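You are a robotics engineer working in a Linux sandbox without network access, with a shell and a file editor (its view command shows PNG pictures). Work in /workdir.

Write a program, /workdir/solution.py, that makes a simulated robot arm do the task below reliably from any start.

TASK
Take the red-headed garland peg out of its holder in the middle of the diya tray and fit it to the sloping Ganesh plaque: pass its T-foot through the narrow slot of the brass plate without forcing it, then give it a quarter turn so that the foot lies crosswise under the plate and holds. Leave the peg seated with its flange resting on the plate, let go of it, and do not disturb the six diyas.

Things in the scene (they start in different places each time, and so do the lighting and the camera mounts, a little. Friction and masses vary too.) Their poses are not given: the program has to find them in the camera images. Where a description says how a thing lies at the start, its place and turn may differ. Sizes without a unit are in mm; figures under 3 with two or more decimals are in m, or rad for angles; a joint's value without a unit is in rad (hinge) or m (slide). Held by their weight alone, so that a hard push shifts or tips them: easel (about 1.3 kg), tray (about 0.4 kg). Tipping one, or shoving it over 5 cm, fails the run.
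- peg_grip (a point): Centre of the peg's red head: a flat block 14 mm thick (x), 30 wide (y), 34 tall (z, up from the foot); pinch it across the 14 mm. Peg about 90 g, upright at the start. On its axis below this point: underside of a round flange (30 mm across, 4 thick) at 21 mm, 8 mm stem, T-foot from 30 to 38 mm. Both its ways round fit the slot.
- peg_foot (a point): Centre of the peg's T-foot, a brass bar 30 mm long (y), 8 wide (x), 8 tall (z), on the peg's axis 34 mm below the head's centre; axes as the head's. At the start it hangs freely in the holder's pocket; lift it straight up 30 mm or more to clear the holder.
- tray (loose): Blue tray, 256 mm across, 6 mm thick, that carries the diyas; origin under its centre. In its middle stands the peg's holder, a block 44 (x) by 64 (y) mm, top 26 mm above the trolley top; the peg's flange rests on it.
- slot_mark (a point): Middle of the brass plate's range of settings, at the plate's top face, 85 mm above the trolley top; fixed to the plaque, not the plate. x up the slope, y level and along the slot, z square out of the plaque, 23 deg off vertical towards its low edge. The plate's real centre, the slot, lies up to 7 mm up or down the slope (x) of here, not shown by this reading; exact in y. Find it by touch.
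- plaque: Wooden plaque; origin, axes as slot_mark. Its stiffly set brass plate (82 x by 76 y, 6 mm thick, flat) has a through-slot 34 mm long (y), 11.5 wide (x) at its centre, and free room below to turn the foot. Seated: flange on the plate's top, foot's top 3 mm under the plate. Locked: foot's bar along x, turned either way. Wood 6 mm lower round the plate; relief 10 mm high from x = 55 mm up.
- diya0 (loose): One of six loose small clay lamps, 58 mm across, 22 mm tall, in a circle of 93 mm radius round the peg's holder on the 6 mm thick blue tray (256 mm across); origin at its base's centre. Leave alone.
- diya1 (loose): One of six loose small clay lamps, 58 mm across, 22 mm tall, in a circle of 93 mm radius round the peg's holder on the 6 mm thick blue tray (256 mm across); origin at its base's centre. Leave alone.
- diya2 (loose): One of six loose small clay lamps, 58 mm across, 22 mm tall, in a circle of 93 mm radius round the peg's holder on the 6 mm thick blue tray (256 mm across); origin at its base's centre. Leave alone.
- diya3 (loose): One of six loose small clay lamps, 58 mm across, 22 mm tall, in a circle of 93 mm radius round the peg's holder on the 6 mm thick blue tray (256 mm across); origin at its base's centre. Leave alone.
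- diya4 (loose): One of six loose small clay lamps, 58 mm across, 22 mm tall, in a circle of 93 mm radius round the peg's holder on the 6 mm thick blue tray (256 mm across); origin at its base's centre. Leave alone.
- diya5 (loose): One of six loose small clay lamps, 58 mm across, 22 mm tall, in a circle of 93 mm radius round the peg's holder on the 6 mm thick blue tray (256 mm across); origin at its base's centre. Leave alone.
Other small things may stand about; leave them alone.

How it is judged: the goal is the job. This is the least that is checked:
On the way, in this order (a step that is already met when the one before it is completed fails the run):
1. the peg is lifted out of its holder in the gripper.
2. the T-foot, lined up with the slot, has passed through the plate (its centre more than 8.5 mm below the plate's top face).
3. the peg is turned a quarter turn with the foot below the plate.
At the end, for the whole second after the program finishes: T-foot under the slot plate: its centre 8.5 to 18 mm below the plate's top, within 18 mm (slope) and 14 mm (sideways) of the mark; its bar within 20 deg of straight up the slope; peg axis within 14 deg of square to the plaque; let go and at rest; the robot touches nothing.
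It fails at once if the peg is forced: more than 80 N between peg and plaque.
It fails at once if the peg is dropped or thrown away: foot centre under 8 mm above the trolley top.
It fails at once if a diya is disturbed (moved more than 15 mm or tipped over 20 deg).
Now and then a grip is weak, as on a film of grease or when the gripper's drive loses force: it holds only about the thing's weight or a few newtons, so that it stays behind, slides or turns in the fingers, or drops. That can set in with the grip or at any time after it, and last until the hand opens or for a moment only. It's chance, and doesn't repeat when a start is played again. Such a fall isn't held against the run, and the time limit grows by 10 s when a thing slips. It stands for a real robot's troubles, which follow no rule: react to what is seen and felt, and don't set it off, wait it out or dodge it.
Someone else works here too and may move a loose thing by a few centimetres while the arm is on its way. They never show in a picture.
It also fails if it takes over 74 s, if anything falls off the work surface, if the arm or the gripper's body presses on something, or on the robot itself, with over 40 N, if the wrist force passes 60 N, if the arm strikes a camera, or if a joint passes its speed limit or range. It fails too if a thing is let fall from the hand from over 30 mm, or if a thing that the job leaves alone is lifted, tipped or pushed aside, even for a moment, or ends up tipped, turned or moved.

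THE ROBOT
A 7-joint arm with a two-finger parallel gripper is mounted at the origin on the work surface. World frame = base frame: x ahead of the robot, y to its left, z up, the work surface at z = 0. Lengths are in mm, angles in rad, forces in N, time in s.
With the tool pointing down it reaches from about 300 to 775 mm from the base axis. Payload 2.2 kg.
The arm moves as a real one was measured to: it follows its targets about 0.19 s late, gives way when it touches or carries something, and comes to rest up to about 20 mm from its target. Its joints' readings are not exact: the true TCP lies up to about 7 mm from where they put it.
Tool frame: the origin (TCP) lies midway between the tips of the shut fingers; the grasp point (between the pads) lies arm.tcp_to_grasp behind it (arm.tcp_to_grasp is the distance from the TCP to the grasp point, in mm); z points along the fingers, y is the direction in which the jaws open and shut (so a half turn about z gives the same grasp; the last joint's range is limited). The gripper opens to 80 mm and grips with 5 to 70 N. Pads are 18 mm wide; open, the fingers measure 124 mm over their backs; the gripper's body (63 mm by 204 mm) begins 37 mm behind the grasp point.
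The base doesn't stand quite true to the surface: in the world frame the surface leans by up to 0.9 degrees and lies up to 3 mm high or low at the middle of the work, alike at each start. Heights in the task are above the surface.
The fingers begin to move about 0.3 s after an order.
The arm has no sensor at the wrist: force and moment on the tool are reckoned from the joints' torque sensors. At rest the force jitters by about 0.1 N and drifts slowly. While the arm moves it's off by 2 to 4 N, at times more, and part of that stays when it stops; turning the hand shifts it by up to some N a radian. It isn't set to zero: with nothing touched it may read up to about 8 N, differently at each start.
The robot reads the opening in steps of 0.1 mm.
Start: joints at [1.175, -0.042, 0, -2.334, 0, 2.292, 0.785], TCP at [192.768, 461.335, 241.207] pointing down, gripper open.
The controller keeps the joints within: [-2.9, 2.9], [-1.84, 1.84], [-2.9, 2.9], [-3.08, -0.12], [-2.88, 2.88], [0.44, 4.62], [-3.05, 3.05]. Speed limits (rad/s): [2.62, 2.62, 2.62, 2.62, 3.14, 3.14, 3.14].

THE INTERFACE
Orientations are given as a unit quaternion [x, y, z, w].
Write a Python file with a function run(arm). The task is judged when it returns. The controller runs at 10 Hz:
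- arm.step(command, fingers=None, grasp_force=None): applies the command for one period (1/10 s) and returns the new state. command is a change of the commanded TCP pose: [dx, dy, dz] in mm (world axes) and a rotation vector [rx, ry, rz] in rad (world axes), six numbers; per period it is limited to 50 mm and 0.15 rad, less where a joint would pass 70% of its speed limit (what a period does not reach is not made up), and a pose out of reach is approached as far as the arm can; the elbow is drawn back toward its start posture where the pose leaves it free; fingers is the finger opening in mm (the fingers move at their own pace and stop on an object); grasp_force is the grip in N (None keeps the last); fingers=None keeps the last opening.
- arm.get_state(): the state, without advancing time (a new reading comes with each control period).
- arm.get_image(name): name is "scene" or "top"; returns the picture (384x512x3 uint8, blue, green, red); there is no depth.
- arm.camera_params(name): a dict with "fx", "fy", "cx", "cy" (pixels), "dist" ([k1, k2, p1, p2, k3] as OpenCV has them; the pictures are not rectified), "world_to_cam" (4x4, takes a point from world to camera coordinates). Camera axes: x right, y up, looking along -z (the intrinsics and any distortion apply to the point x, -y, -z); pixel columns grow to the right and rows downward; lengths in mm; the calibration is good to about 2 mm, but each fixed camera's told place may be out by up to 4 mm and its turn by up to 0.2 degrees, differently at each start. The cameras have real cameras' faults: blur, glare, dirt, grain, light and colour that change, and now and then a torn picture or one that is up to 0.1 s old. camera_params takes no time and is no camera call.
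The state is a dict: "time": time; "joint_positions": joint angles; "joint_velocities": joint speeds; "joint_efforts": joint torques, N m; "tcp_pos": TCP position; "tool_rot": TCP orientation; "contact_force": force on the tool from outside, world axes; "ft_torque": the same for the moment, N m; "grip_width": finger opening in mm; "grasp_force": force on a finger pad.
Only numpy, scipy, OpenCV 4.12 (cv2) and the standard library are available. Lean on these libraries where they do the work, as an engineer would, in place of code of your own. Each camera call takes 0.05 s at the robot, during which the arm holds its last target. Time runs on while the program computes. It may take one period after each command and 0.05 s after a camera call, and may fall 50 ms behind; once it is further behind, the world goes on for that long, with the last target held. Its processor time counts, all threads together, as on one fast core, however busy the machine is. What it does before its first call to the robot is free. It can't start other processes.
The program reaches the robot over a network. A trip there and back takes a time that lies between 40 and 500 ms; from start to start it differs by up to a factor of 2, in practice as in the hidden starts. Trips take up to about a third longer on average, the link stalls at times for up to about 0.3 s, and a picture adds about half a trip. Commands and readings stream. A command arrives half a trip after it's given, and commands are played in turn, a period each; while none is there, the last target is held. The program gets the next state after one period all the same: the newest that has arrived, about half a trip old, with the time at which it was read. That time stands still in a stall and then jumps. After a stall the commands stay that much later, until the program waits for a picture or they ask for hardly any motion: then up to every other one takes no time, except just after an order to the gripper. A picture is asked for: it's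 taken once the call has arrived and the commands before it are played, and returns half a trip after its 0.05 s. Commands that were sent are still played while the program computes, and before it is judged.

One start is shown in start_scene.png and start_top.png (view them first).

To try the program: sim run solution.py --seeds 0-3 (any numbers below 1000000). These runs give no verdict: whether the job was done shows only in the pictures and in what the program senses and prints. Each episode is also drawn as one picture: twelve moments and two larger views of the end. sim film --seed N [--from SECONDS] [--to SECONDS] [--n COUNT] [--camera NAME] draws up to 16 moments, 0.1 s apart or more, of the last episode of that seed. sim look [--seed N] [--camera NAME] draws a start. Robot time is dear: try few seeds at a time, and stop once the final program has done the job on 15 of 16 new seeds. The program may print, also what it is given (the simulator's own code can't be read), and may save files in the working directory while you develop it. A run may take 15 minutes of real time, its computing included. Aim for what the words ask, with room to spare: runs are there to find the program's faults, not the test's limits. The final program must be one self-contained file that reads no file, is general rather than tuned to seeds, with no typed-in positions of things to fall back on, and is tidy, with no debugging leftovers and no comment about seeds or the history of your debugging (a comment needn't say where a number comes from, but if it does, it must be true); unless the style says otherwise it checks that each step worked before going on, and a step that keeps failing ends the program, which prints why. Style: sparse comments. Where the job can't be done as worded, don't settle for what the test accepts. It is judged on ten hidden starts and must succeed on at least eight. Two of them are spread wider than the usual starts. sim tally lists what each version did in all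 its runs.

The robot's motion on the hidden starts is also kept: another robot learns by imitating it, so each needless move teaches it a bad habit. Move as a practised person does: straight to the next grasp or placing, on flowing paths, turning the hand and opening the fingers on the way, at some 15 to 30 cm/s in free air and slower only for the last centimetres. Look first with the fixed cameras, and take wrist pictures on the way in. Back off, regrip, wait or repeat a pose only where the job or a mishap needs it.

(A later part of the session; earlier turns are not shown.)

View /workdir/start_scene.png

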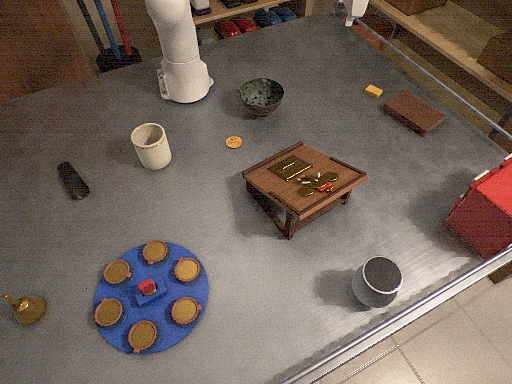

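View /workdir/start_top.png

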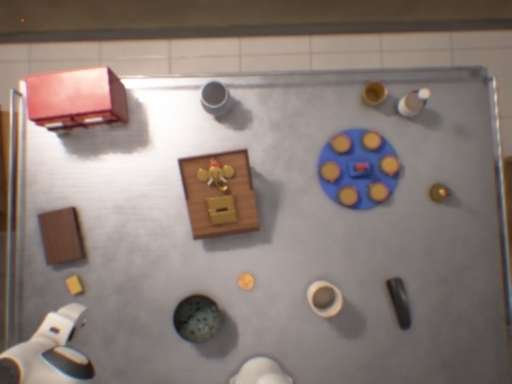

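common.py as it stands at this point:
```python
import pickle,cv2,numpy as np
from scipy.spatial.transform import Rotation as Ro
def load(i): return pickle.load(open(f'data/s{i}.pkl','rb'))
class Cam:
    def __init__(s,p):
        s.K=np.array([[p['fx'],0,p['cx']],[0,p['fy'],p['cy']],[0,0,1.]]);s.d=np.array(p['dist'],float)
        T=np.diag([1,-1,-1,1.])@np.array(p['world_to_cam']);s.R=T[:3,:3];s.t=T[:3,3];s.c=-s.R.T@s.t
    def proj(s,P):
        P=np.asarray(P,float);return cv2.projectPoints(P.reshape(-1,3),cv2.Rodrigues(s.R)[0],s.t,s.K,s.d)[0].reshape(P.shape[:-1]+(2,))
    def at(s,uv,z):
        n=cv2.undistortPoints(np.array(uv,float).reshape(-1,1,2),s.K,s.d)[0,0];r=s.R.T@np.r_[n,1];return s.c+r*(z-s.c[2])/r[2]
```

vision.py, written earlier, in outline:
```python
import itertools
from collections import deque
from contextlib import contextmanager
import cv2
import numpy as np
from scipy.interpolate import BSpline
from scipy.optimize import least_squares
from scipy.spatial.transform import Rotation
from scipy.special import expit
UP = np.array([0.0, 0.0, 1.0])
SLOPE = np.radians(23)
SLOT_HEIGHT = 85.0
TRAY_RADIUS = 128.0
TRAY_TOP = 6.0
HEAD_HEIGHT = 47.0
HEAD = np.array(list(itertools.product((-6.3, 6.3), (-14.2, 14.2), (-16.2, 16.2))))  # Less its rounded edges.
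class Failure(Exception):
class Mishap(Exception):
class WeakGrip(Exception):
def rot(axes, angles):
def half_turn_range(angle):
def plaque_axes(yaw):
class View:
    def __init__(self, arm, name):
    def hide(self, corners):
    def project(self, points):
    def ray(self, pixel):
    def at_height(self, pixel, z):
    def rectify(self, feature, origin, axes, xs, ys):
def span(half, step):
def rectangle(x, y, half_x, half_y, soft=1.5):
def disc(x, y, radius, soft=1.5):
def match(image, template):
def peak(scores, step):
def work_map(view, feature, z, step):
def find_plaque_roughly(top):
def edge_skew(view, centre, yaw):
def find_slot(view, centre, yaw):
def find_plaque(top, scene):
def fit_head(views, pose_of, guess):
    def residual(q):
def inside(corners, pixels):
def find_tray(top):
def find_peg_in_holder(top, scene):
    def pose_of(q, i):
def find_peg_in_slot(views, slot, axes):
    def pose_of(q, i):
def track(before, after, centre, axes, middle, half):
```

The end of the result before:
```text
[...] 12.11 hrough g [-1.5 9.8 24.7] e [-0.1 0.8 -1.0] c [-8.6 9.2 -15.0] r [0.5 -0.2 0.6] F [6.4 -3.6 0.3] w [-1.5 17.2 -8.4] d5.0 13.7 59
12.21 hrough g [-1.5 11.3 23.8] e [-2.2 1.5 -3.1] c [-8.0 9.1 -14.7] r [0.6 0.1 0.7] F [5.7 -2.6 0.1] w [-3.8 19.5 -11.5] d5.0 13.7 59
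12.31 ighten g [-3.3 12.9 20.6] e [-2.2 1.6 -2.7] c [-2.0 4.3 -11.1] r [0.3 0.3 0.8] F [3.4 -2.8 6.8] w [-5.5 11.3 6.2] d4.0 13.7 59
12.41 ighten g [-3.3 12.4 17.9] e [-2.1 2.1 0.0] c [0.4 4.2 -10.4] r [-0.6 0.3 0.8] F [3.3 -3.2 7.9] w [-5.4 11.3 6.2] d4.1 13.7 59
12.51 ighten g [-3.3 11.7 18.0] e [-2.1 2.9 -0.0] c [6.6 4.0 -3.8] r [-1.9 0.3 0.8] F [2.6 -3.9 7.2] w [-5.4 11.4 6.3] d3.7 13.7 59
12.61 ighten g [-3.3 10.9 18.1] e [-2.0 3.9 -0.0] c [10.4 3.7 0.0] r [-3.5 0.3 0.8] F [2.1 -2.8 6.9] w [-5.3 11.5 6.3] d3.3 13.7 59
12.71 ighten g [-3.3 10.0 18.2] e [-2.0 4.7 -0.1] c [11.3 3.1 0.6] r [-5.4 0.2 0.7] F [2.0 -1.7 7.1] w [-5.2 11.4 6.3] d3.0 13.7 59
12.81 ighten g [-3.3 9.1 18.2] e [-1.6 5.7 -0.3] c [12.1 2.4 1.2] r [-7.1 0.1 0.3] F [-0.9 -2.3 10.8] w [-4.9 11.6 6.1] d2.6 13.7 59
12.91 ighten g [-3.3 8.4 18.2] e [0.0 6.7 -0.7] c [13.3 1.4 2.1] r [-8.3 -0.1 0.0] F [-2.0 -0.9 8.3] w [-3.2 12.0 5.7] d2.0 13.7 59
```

```bash
cd /workdir; sed -i "s/^_D={/_D={'S':np.zeros(3),'P':np.zeros(3),/" dbg.py; sim look --seed 18 --camera top; ls -t pics|head -2; cp pics/$(ls -t pics|head -1) z0.png
```

View /workdir/z0.png

```text
picture: /workdir/pics/look_1.png
look_1.png
film_36_17.png
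```

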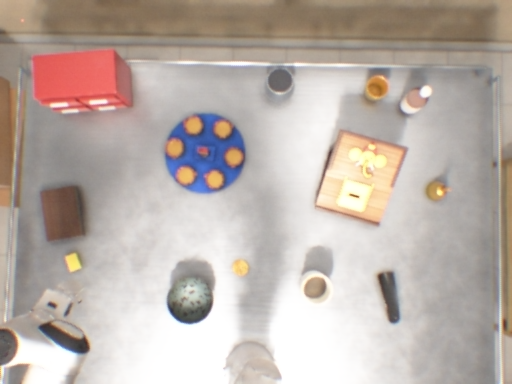

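```bash
cd /workdir; mkdir -p looks; time (for s in 18 $(seq 100 159); do for c in top scene; do p=$(sim look --seed $s --camera $c | sed 's/picture: //'); mv $p looks/${c}_$s.png; done; done); ls looks|wc -l
python3 - <<'E'
import cv2,numpy as np
S=[18]+list(range(100,159))
im=[cv2.resize(cv2.imread(f'looks/top_{s}.png')[60:280,90:430],None,fx=.9,fy=.9) for s in S]
cv2.imwrite('z0.png',np.vstack([np.hstack(im[i:i+6]) for i in range(0,60,6)]))
E
```

View /workdir/z0.png

```text
122

real	3m25.415s
user	0m4.175s
sys	0m1.147s
```

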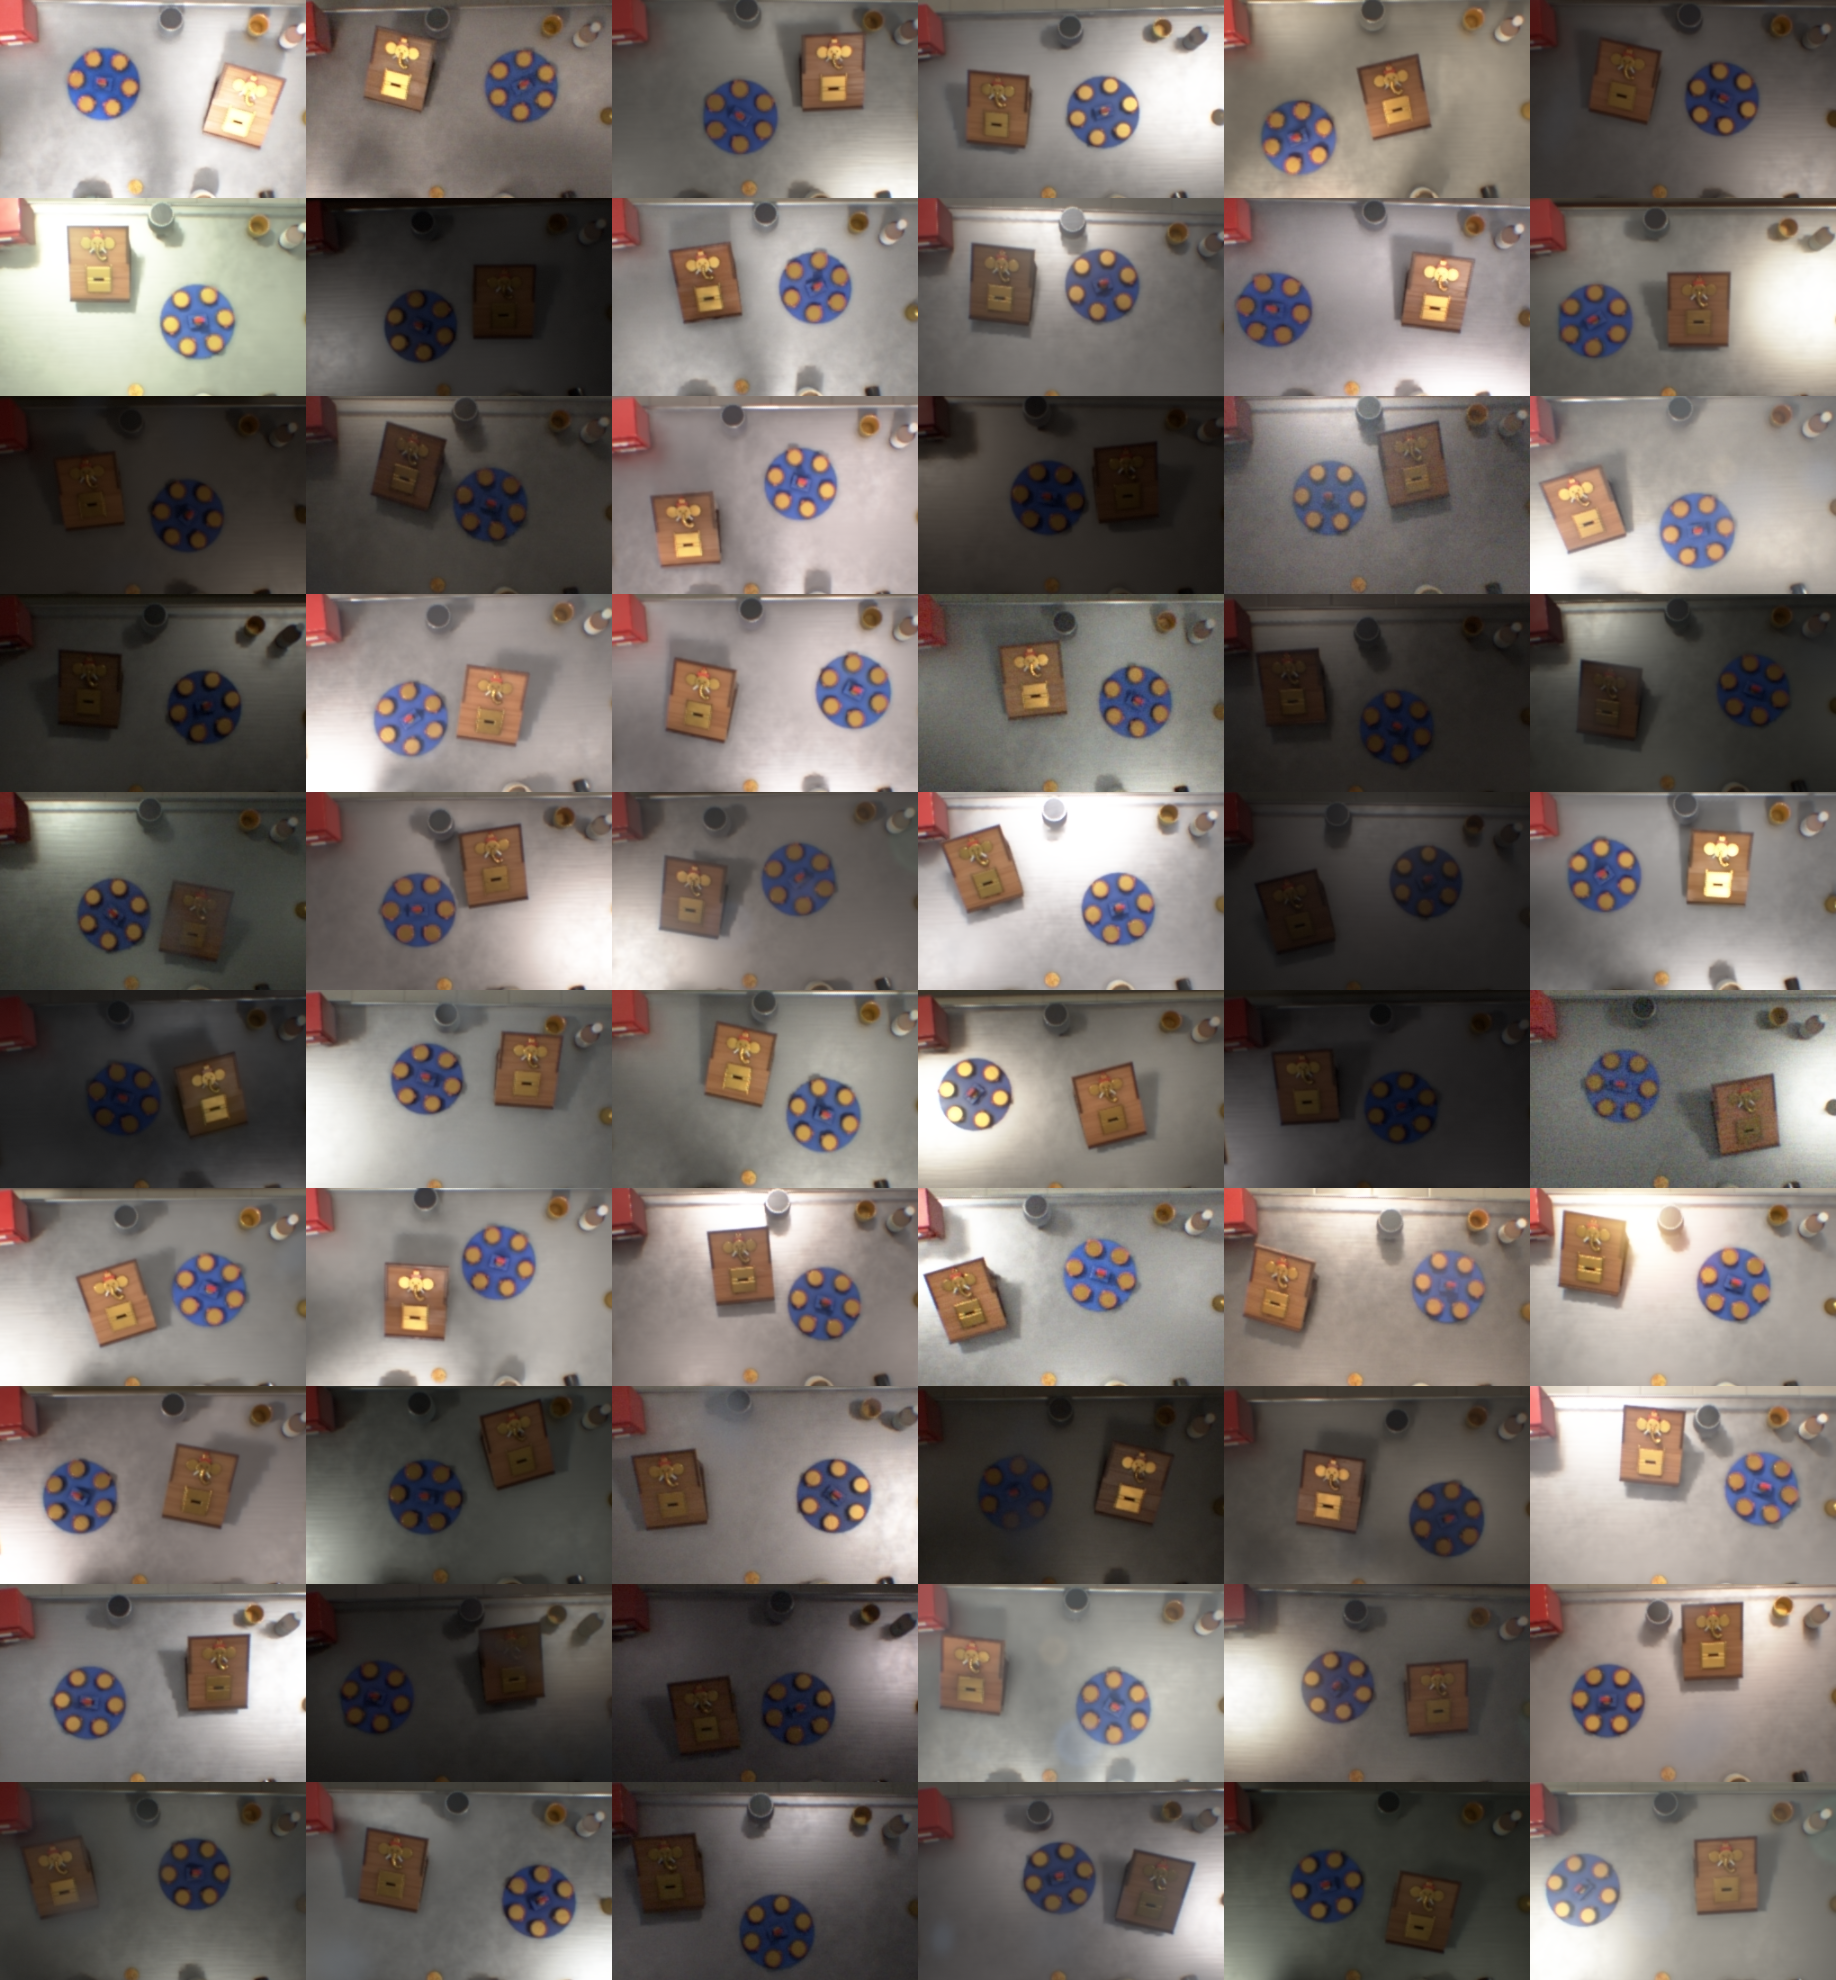

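```bash
cd /workdir; cat > al.py <<'E'
from common import *
D=[load(i) for i in range(8)];sift=cv2.SIFT_create(contrastThreshold=.015)
def norm(im):
    g=np.log(cv2.GaussianBlur(im.astype('f4').sum(2),(0,0),1)+20);return g-cv2.GaussianBlur(g,(0,0),6)
# static clutter: (top pixel, scene pixel) in seed 3
d=D[3];C={n:Cam(d['cam'][n]) for n in d['cam']}
pts=[C['scene'].at(u,z) for u,z in[((243,135),3),((381,88),10),((421,108),25),((88,168),12),((162,130),70),((45,286),25),((358,290),70),((480,205),120)]]
out={}
for s in [18]+list(range(100,160)):
    o={'cam':{},'img':{}}
    for n in C:
        im=cv2.imread(f'looks/{n}_{s}.png');a=cv2.copyMakeBorder(norm(im),60,60,60,60,0);U=[];W=[]
        for P in pts:
            u0=C[n].proj(P).round().astype(int);sc=[]
            for e in D:
                t=cv2.getRectSubPix(norm(e['img'][n][0]),(41,41),tuple(Cam(e['cam'][n]).proj(P)))
                sc.append(cv2.matchTemplate(a[u0[1]+10:u0[1]+111,u0[0]+10:u0[0]+111],t,cv2.TM_CCOEFF_NORMED))
            _,m,_,l=cv2.minMaxLoc(np.sort(sc,0)[-3:].mean(0));U.append(u0+np.array(l)-30);W.append(m)
        from scipy.optimize import least_squares
        def cam(x):
            T=np.eye(4);T[:3,:3]=Ro.from_rotvec(x[:3]*.02).as_matrix();T[:3,3]=x[3:]*15;return dict(d['cam'][n],world_to_cam=T@d['cam'][n]['world_to_cam'])
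        r=least_squares(lambda x:np.r_[(Cam(cam(x)).proj(np.array(pts))-U).ravel(),x*.7],np.zeros(6),loss='soft_l1')
        o['cam'][n]=cam(r.x);o['img'][n]=[im]
    out[s]=o
pickle.dump(out,open('data/looks.pkl','wb'))
E
python3 al.py; cat > tl.py <<'E'
import vision as V,pickle,numpy as np,cv2,time
V.note=lambda **k:0
class A:
    def __init__(s,d):s.d=d
    def camera_params(s,n):return s.d['cam'][n]
    def get_image(s,n):return s.d['img'][n][0]
fh=V.fit_head;M=[]
def f(*a):
    r=fh(*a);M.append(r);return r
V.fit_head=f;T=[]
for s,d in pickle.load(open('data/looks.pkl','rb')).items():
    top,sc=V.View(A(d),'top'),V.View(A(d),'scene');M.clear();t=time.process_time()
    pl=V.find_plaque(top,sc);pg=V.find_peg_in_holder(top,sc);o=f'{s} {time.process_time()-t:.2f}s'
    tiles=[np.zeros((100,100,3))]*3
    def nm(x):return x*200./np.percentile(x,98)
    if pl:
        yaw=np.arctan2(pl[1][1,0],pl[1][0,0]);a,b=V.find_slot(top,pl[0],yaw),V.find_slot(sc,pl[0],yaw)
        y2=yaw
        for _ in range(6):y2+=V.edge_skew(sc,b[1],y2)
        o+=f' plaque {a[0]:.2f} {b[0]:.2f} {(b[1]-a[1])[:2].round()} yaw {np.degrees(yaw):.0f} d{np.degrees(y2-yaw):.1f}'
        tiles=[nm(v.rectify(d['img'][n][0],c[1],pl[1],np.arange(-50,50)*1.3,np.arange(-50,50)*1.3)) for v,n,c in((top,'top',a),(sc,'scene',b))]+tiles[:1]
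        for x in tiles[:2]:x[49:52,49:52]=(0,255,0)
    o+=f' | tray {V.find_tray(top)[0]:.2f} '+str([(round(float(m),2),round(np.degrees(V.half_turn_range(q[-1])))) for m,q in sorted(M,key=lambda x:x[0])])+('' if pg else ' NOPEG')
    if M:
        q=min(M,key=lambda x:x[0])[1];c=np.r_[q[2:4],47];u=sc.project(c)[0]
        x=nm(cv2.resize(cv2.getRectSubPix(d['img']['scene'][0],(33,33),tuple(u)),(100,100),interpolation=cv2.INTER_CUBIC))
        P=(sc.project(c+np.array([[-26,-36,-21],[26,-36,-21],[26,36,-21],[-26,36,-21]])@V.rot('Z',q[-1]).T)-u)*3+50
        cv2.polylines(x,[P.astype('i4')],True,(0,255,0));tiles[2]=x
    x=np.hstack(tiles).clip(0,255).astype('u1');cv2.putText(x,str(s),(2,12),0,.4,(255,255,255));T.append(x);print(o)
cv2.imwrite('z0.png',np.vstack([np.hstack(T[i:i+6]) for i in range(0,60,6)]))
E
python3 tl.py
```

View /workdir/z0.png

```text
18 0.10s | tray 0.63 [(0.1, 8), (0.1, 7), (0.42, 64)]
100 0.11s plaque 0.96 0.72 [-2. -3.] yaw -16 d0.1 | tray 0.64 [(0.17, 18), (0.17, 14), (0.21, 35)]
101 0.10s plaque 0.95 0.69 [ -4. -10.] yaw 4 d-0.7 | tray 0.64 [(0.07, -28), (0.07, -28), (0.07, -29)]
102 0.10s plaque 0.96 0.72 [-1.  3.] yaw -7 d0.8 | tray 0.65 [(0.06, 13), (0.06, 11), (0.37, -49)]
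103 0.10s plaque 0.91 0.67 [-3.  3.] yaw 13 d-0.6 | tray 0.66 [(0.11, 26), (0.11, 25), (0.3, 53)]
104 0.08s plaque 0.97 0.77 [-0.  6.] yaw -12 d-0.3 | tray 0.68 [(112.2, 43), (112.24, 43), (157.53, -35)] NOPEG
105 0.10s plaque 0.92 0.68 [-4.  8.] yaw 1 d0.2 | tray 0.62 [(0.06, 4), (0.06, 4), (0.13, -21)]
106 0.11s plaque 0.93 0.65 [-8. -7.] yaw -1 d-0.5 | tray 0.65 [(0.15, -22), (0.15, -15), (0.16, -28)]
107 0.11s plaque 0.92 0.84 [-1.  2.] yaw 8 d0.9 | tray 0.66 [(0.1, 21), (0.1, 20), (0.1, 22)]
108 0.08s plaque 0.86 0.68 [-1.  8.] yaw -6 d1.1 | tray 0.66 [(0.04, 19), (0.04, 19), (0.53, 86)]
109 0.09s plaque 0.93 0.61 [-5.  2.] yaw -5 d1.1 | tray 0.65 [(0.12, 1), (0.12, -2), (0.34, 89)]
110 0.10s plaque 0.93 0.72 [-2. -5.] yaw -0 d-0.3 | tray 0.63 [(0.06, 28), (0.06, 28), (0.1, 39)]
111 0.10s plaque 0.93 0.78 [ 1. -9.] yaw 6 d-0.9 | tray 0.61 [(0.11, 53), (0.11, 55), (0.16, 40)]
112 0.10s plaque 0.77 0.59 [-3.  6.] yaw -16 d-0.3 | tray 0.66 [(0.07, -18), (0.07, -18), (0.07, -19)]
113 0.10s plaque 0.95 0.86 [-1. -4.] yaw 4 d-0.3 | tray 0.64 [(0.18, -21), (0.18, -21), (0.19, -20)]
114 0.11s plaque 0.95 0.62 [ -3. -26.] yaw 7 d-2.1 | tray 0.66 [(0.13, -1), (0.13, -11), (0.4, -79)]
115 0.09s plaque 0.79 0.67 [-6.  7.] yaw 12 d-0.7 | tray 0.63 [(0.07, 0), (0.07, -4), (0.2, -40)]
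116 0.10s plaque 0.93 0.73 [-2.  7.] yaw 16 d-0.1 | tray 0.66 [(0.12, 8), (0.12, 15), (0.29, -41)]
117 0.10s plaque 0.91 0.60 [-13.  14.] yaw -5 d0.5 | tray 0.67 [(0.07, 15), (0.07, 15), (0.08, 17)]
118 0.10s plaque 0.94 0.77 [-3. -2.] yaw -10 d-1.3 | tray 0.65 [(0.14, 37), (0.15, 40), (0.63, -38)]
119 0.11s plaque 0.94 0.74 [-1. -0.] yaw -13 d-0.8 | tray 0.65 [(0.1, -35), (0.1, -33), (0.24, -59)]
120 0.10s plaque 0.88 0.59 [1. 6.] yaw 5 d0.8 | tray 0.65 [(0.16, -35), (0.16, -31), (0.34, -65)]
121 0.10s plaque 0.83 0.68 [-7.  8.] yaw 3 d0.6 | tray 0.66 [(0.08, -23), (0.08, -23), (0.08, -22)]
122 0.09s plaque 0.75 0.60 [-4. 13.] yaw -11 d0.3 | tray 0.67 [(0.06, -27), (0.06, -24), (0.5, 86)]
123 0.10s plaque 0.80 0.67 [-5. 12.] yaw -11 d-0.4 | tray 0.67 [(0.1, -43), (0.1, -40), (0.1, -40)]
124 0.09s plaque 0.94 0.57 [-7.  3.] yaw 9 d-0.3 | tray 0.60 [(0.07, 8), (0.07, 6), (0.43, 89)]
125 0.10s plaque 0.92 0.63 [-7. -2.] yaw -11 d-2.0 | tray 0.65 [(0.08, 39), (0.08, 38), (0.08, 38)]
126 0.09s plaque 0.95 0.70 [-2. -3.] yaw 16 d0.2 | tray 0.66 [(101.46, 45), (101.65, 45), (147.74, -44)] NOPEG
127 0.10s plaque 0.90 0.64 [  3. -19.] yaw 14 d-0.8 | tray 0.66 [(0.1, 29), (0.11, 17), (0.31, 66)]
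128 0.11s plaque 0.72 0.49 [-0.  3.] yaw -3 d0.7 | tray 0.63 [(0.2, 37), (0.21, 37), (0.21, 36)]
129 0.10s plaque 0.88 0.73 [ -3. -13.] yaw 13 d-0.5 | tray 0.61 [(0.09, -15), (0.09, -14), (0.1, -22)]
130 0.11s plaque 0.96 0.64 [-4. -6.] yaw -3 d-0.9 | tray 0.64 [(0.23, 2), (0.23, -13), (0.42, -59)]
131 0.09s plaque 0.94 0.75 [-11.  13.] yaw -12 d0.5 | tray 0.56 [(0.09, -24), (0.09, -25), (0.59, 85)]
132 0.10s plaque 0.94 0.63 [-6. -2.] yaw 13 d-0.6 | tray 0.51 [(0.09, 44), (0.09, 44), (0.37, 77)]
133 0.11s plaque 0.97 0.72 [-3.  5.] yaw 3 d-0.0 | tray 0.63 [(0.07, 18), (0.07, 18), (0.49, -73)]
134 0.11s plaque 0.79 0.68 [-4. -3.] yaw 10 d-0.8 | tray 0.66 [(0.06, -4), (0.06, -4), (0.14, -32)]
135 0.09s plaque 0.96 0.65 [-7. -6.] yaw 17 d-0.5 | tray 0.60 [(0.08, -22), (0.08, -22), (0.55, 85)]
136 0.10s plaque 0.91 0.89 [-0. -2.] yaw -5 d0.0 | tray 0.67 [(0.1, -15), (0.1, -17), (0.1, -21)]
137 0.10s plaque 0.79 0.70 [-3. 11.] yaw 4 d0.3 | tray 0.66 [(0.07, -14), (0.07, -9), (0.28, 37)]
138 0.11s plaque 0.74 0.57 [-3. -4.] yaw 15 d0.1 | tray 0.66 [(0.07, -19), (0.07, -18), (0.07, -19)]
139 0.11s plaque 0.88 0.62 [ 0. -3.] yaw -15 d-1.1 | tray 0.63 [(0.04, -4), (0.04, -4), (0.12, 20)]
140 0.11s plaque 0.80 0.67 [-5.  8.] yaw -11 d2.2 | tray 0.65 [(0.05, -18), (0.05, -18), (0.54, 72)]
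141 0.10s plaque 0.95 0.65 [-4.  3.] yaw -10 d-0.2 | tray 0.68 [(0.13, -35), (0.13, -37), (0.13, -15)]
142 0.07s plaque 0.95 0.68 [-2. -4.] yaw 16 d-0.6 | tray 0.66 [(0.46, 21), (0.57, -31), (0.72, 85)]
143 0.10s plaque 0.93 0.70 [-0.  4.] yaw 5 d-0.0 | tray 0.66 [(0.05, -43), (0.05, -43), (0.05, -48)]
144 0.11s plaque 0.93 0.65 [-2.  3.] yaw -13 d-0.3 | tray 0.66 [(0.12, 30), (0.12, 30), (0.13, 33)]
145 0.10s plaque 0.94 0.70 [ -0. -16.] yaw -10 d-1.7 | tray 0.64 [(0.08, 25), (0.08, 27), (0.1, 11)]
146 0.10s plaque 0.95 0.46 [-1. 11.] yaw -4 d0.3 | tray 0.63 [(0.11, -18), (0.11, -18), (0.55, 64)]
147 0.11s plaque 0.85 0.69 [-5. -2.] yaw 2 d0.3 | tray 0.65 [(0.09, -3), (0.09, -1), (0.16, -30)]
148 0.11s plaque 0.84 0.78 [0. 8.] yaw 5 d0.6 | tray 0.63 [(0.08, -7), (0.08, -7), (0.13, -29)]
149 0.12s plaque 0.90 0.57 [-9.  6.] yaw 9 d-0.3 | tray 0.64 [(0.11, 18), (0.11, 19), (0.59, -85)]
150 0.09s plaque 0.94 0.73 [-15.  14.] yaw -6 d2.1 | tray 0.64 [(0.94, -89), (0.98, -56), (1.09, -4)] NOPEG
151 0.10s plaque 0.94 0.66 [-6. -4.] yaw 7 d-0.7 | tray 0.65 [(118.84, 32), (118.95, 32), (141.49, 9)] NOPEG
152 0.09s plaque 0.91 0.74 [ -4. -10.] yaw 1 d-1.1 | tray 0.78 [(99.65, 77), (99.7, 77), (141.33, -14)] NOPEG
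153 0.10s plaque 0.88 0.83 [2. 8.] yaw 12 d-0.0 | tray 0.64 [(0.1, -4), (0.1, -1), (0.23, -35)]
154 0.08s plaque 0.95 0.69 [-5.  8.] yaw -10 d-0.1 | tray 0.71 [(98.48, 53), (98.64, 53), (143.99, -36)] NOPEG
155 0.10s plaque 0.93 0.74 [-9. 16.] yaw 4 d2.3 | tray 0.68 [(0.09, 27), (0.09, 24), (0.48, 87)]
156 0.10s plaque 0.83 0.63 [  0. -10.] yaw -15 d0.2 | tray 0.63 [(0.07, 15), (0.07, 18), (0.32, 46)]
157 0.10s plaque 0.96 0.79 [-5.  3.] yaw -10 d-0.8 | tray 0.66 [(0.08, 15), (0.08, 15), (0.38, 56)]
158 0.12s plaque 0.95 0.71 [-5. -6.] yaw 3 d-0.4 | tray 0.64 [(0.3, 43), (0.31, 43), (0.93, -55)]
159 0.09s plaque 0.81 0.69 [-5.  4.] yaw -7 d-0.7 | tray 0.65 [(0.06, 23), (0.06, 23), (0.33, 58)]
```

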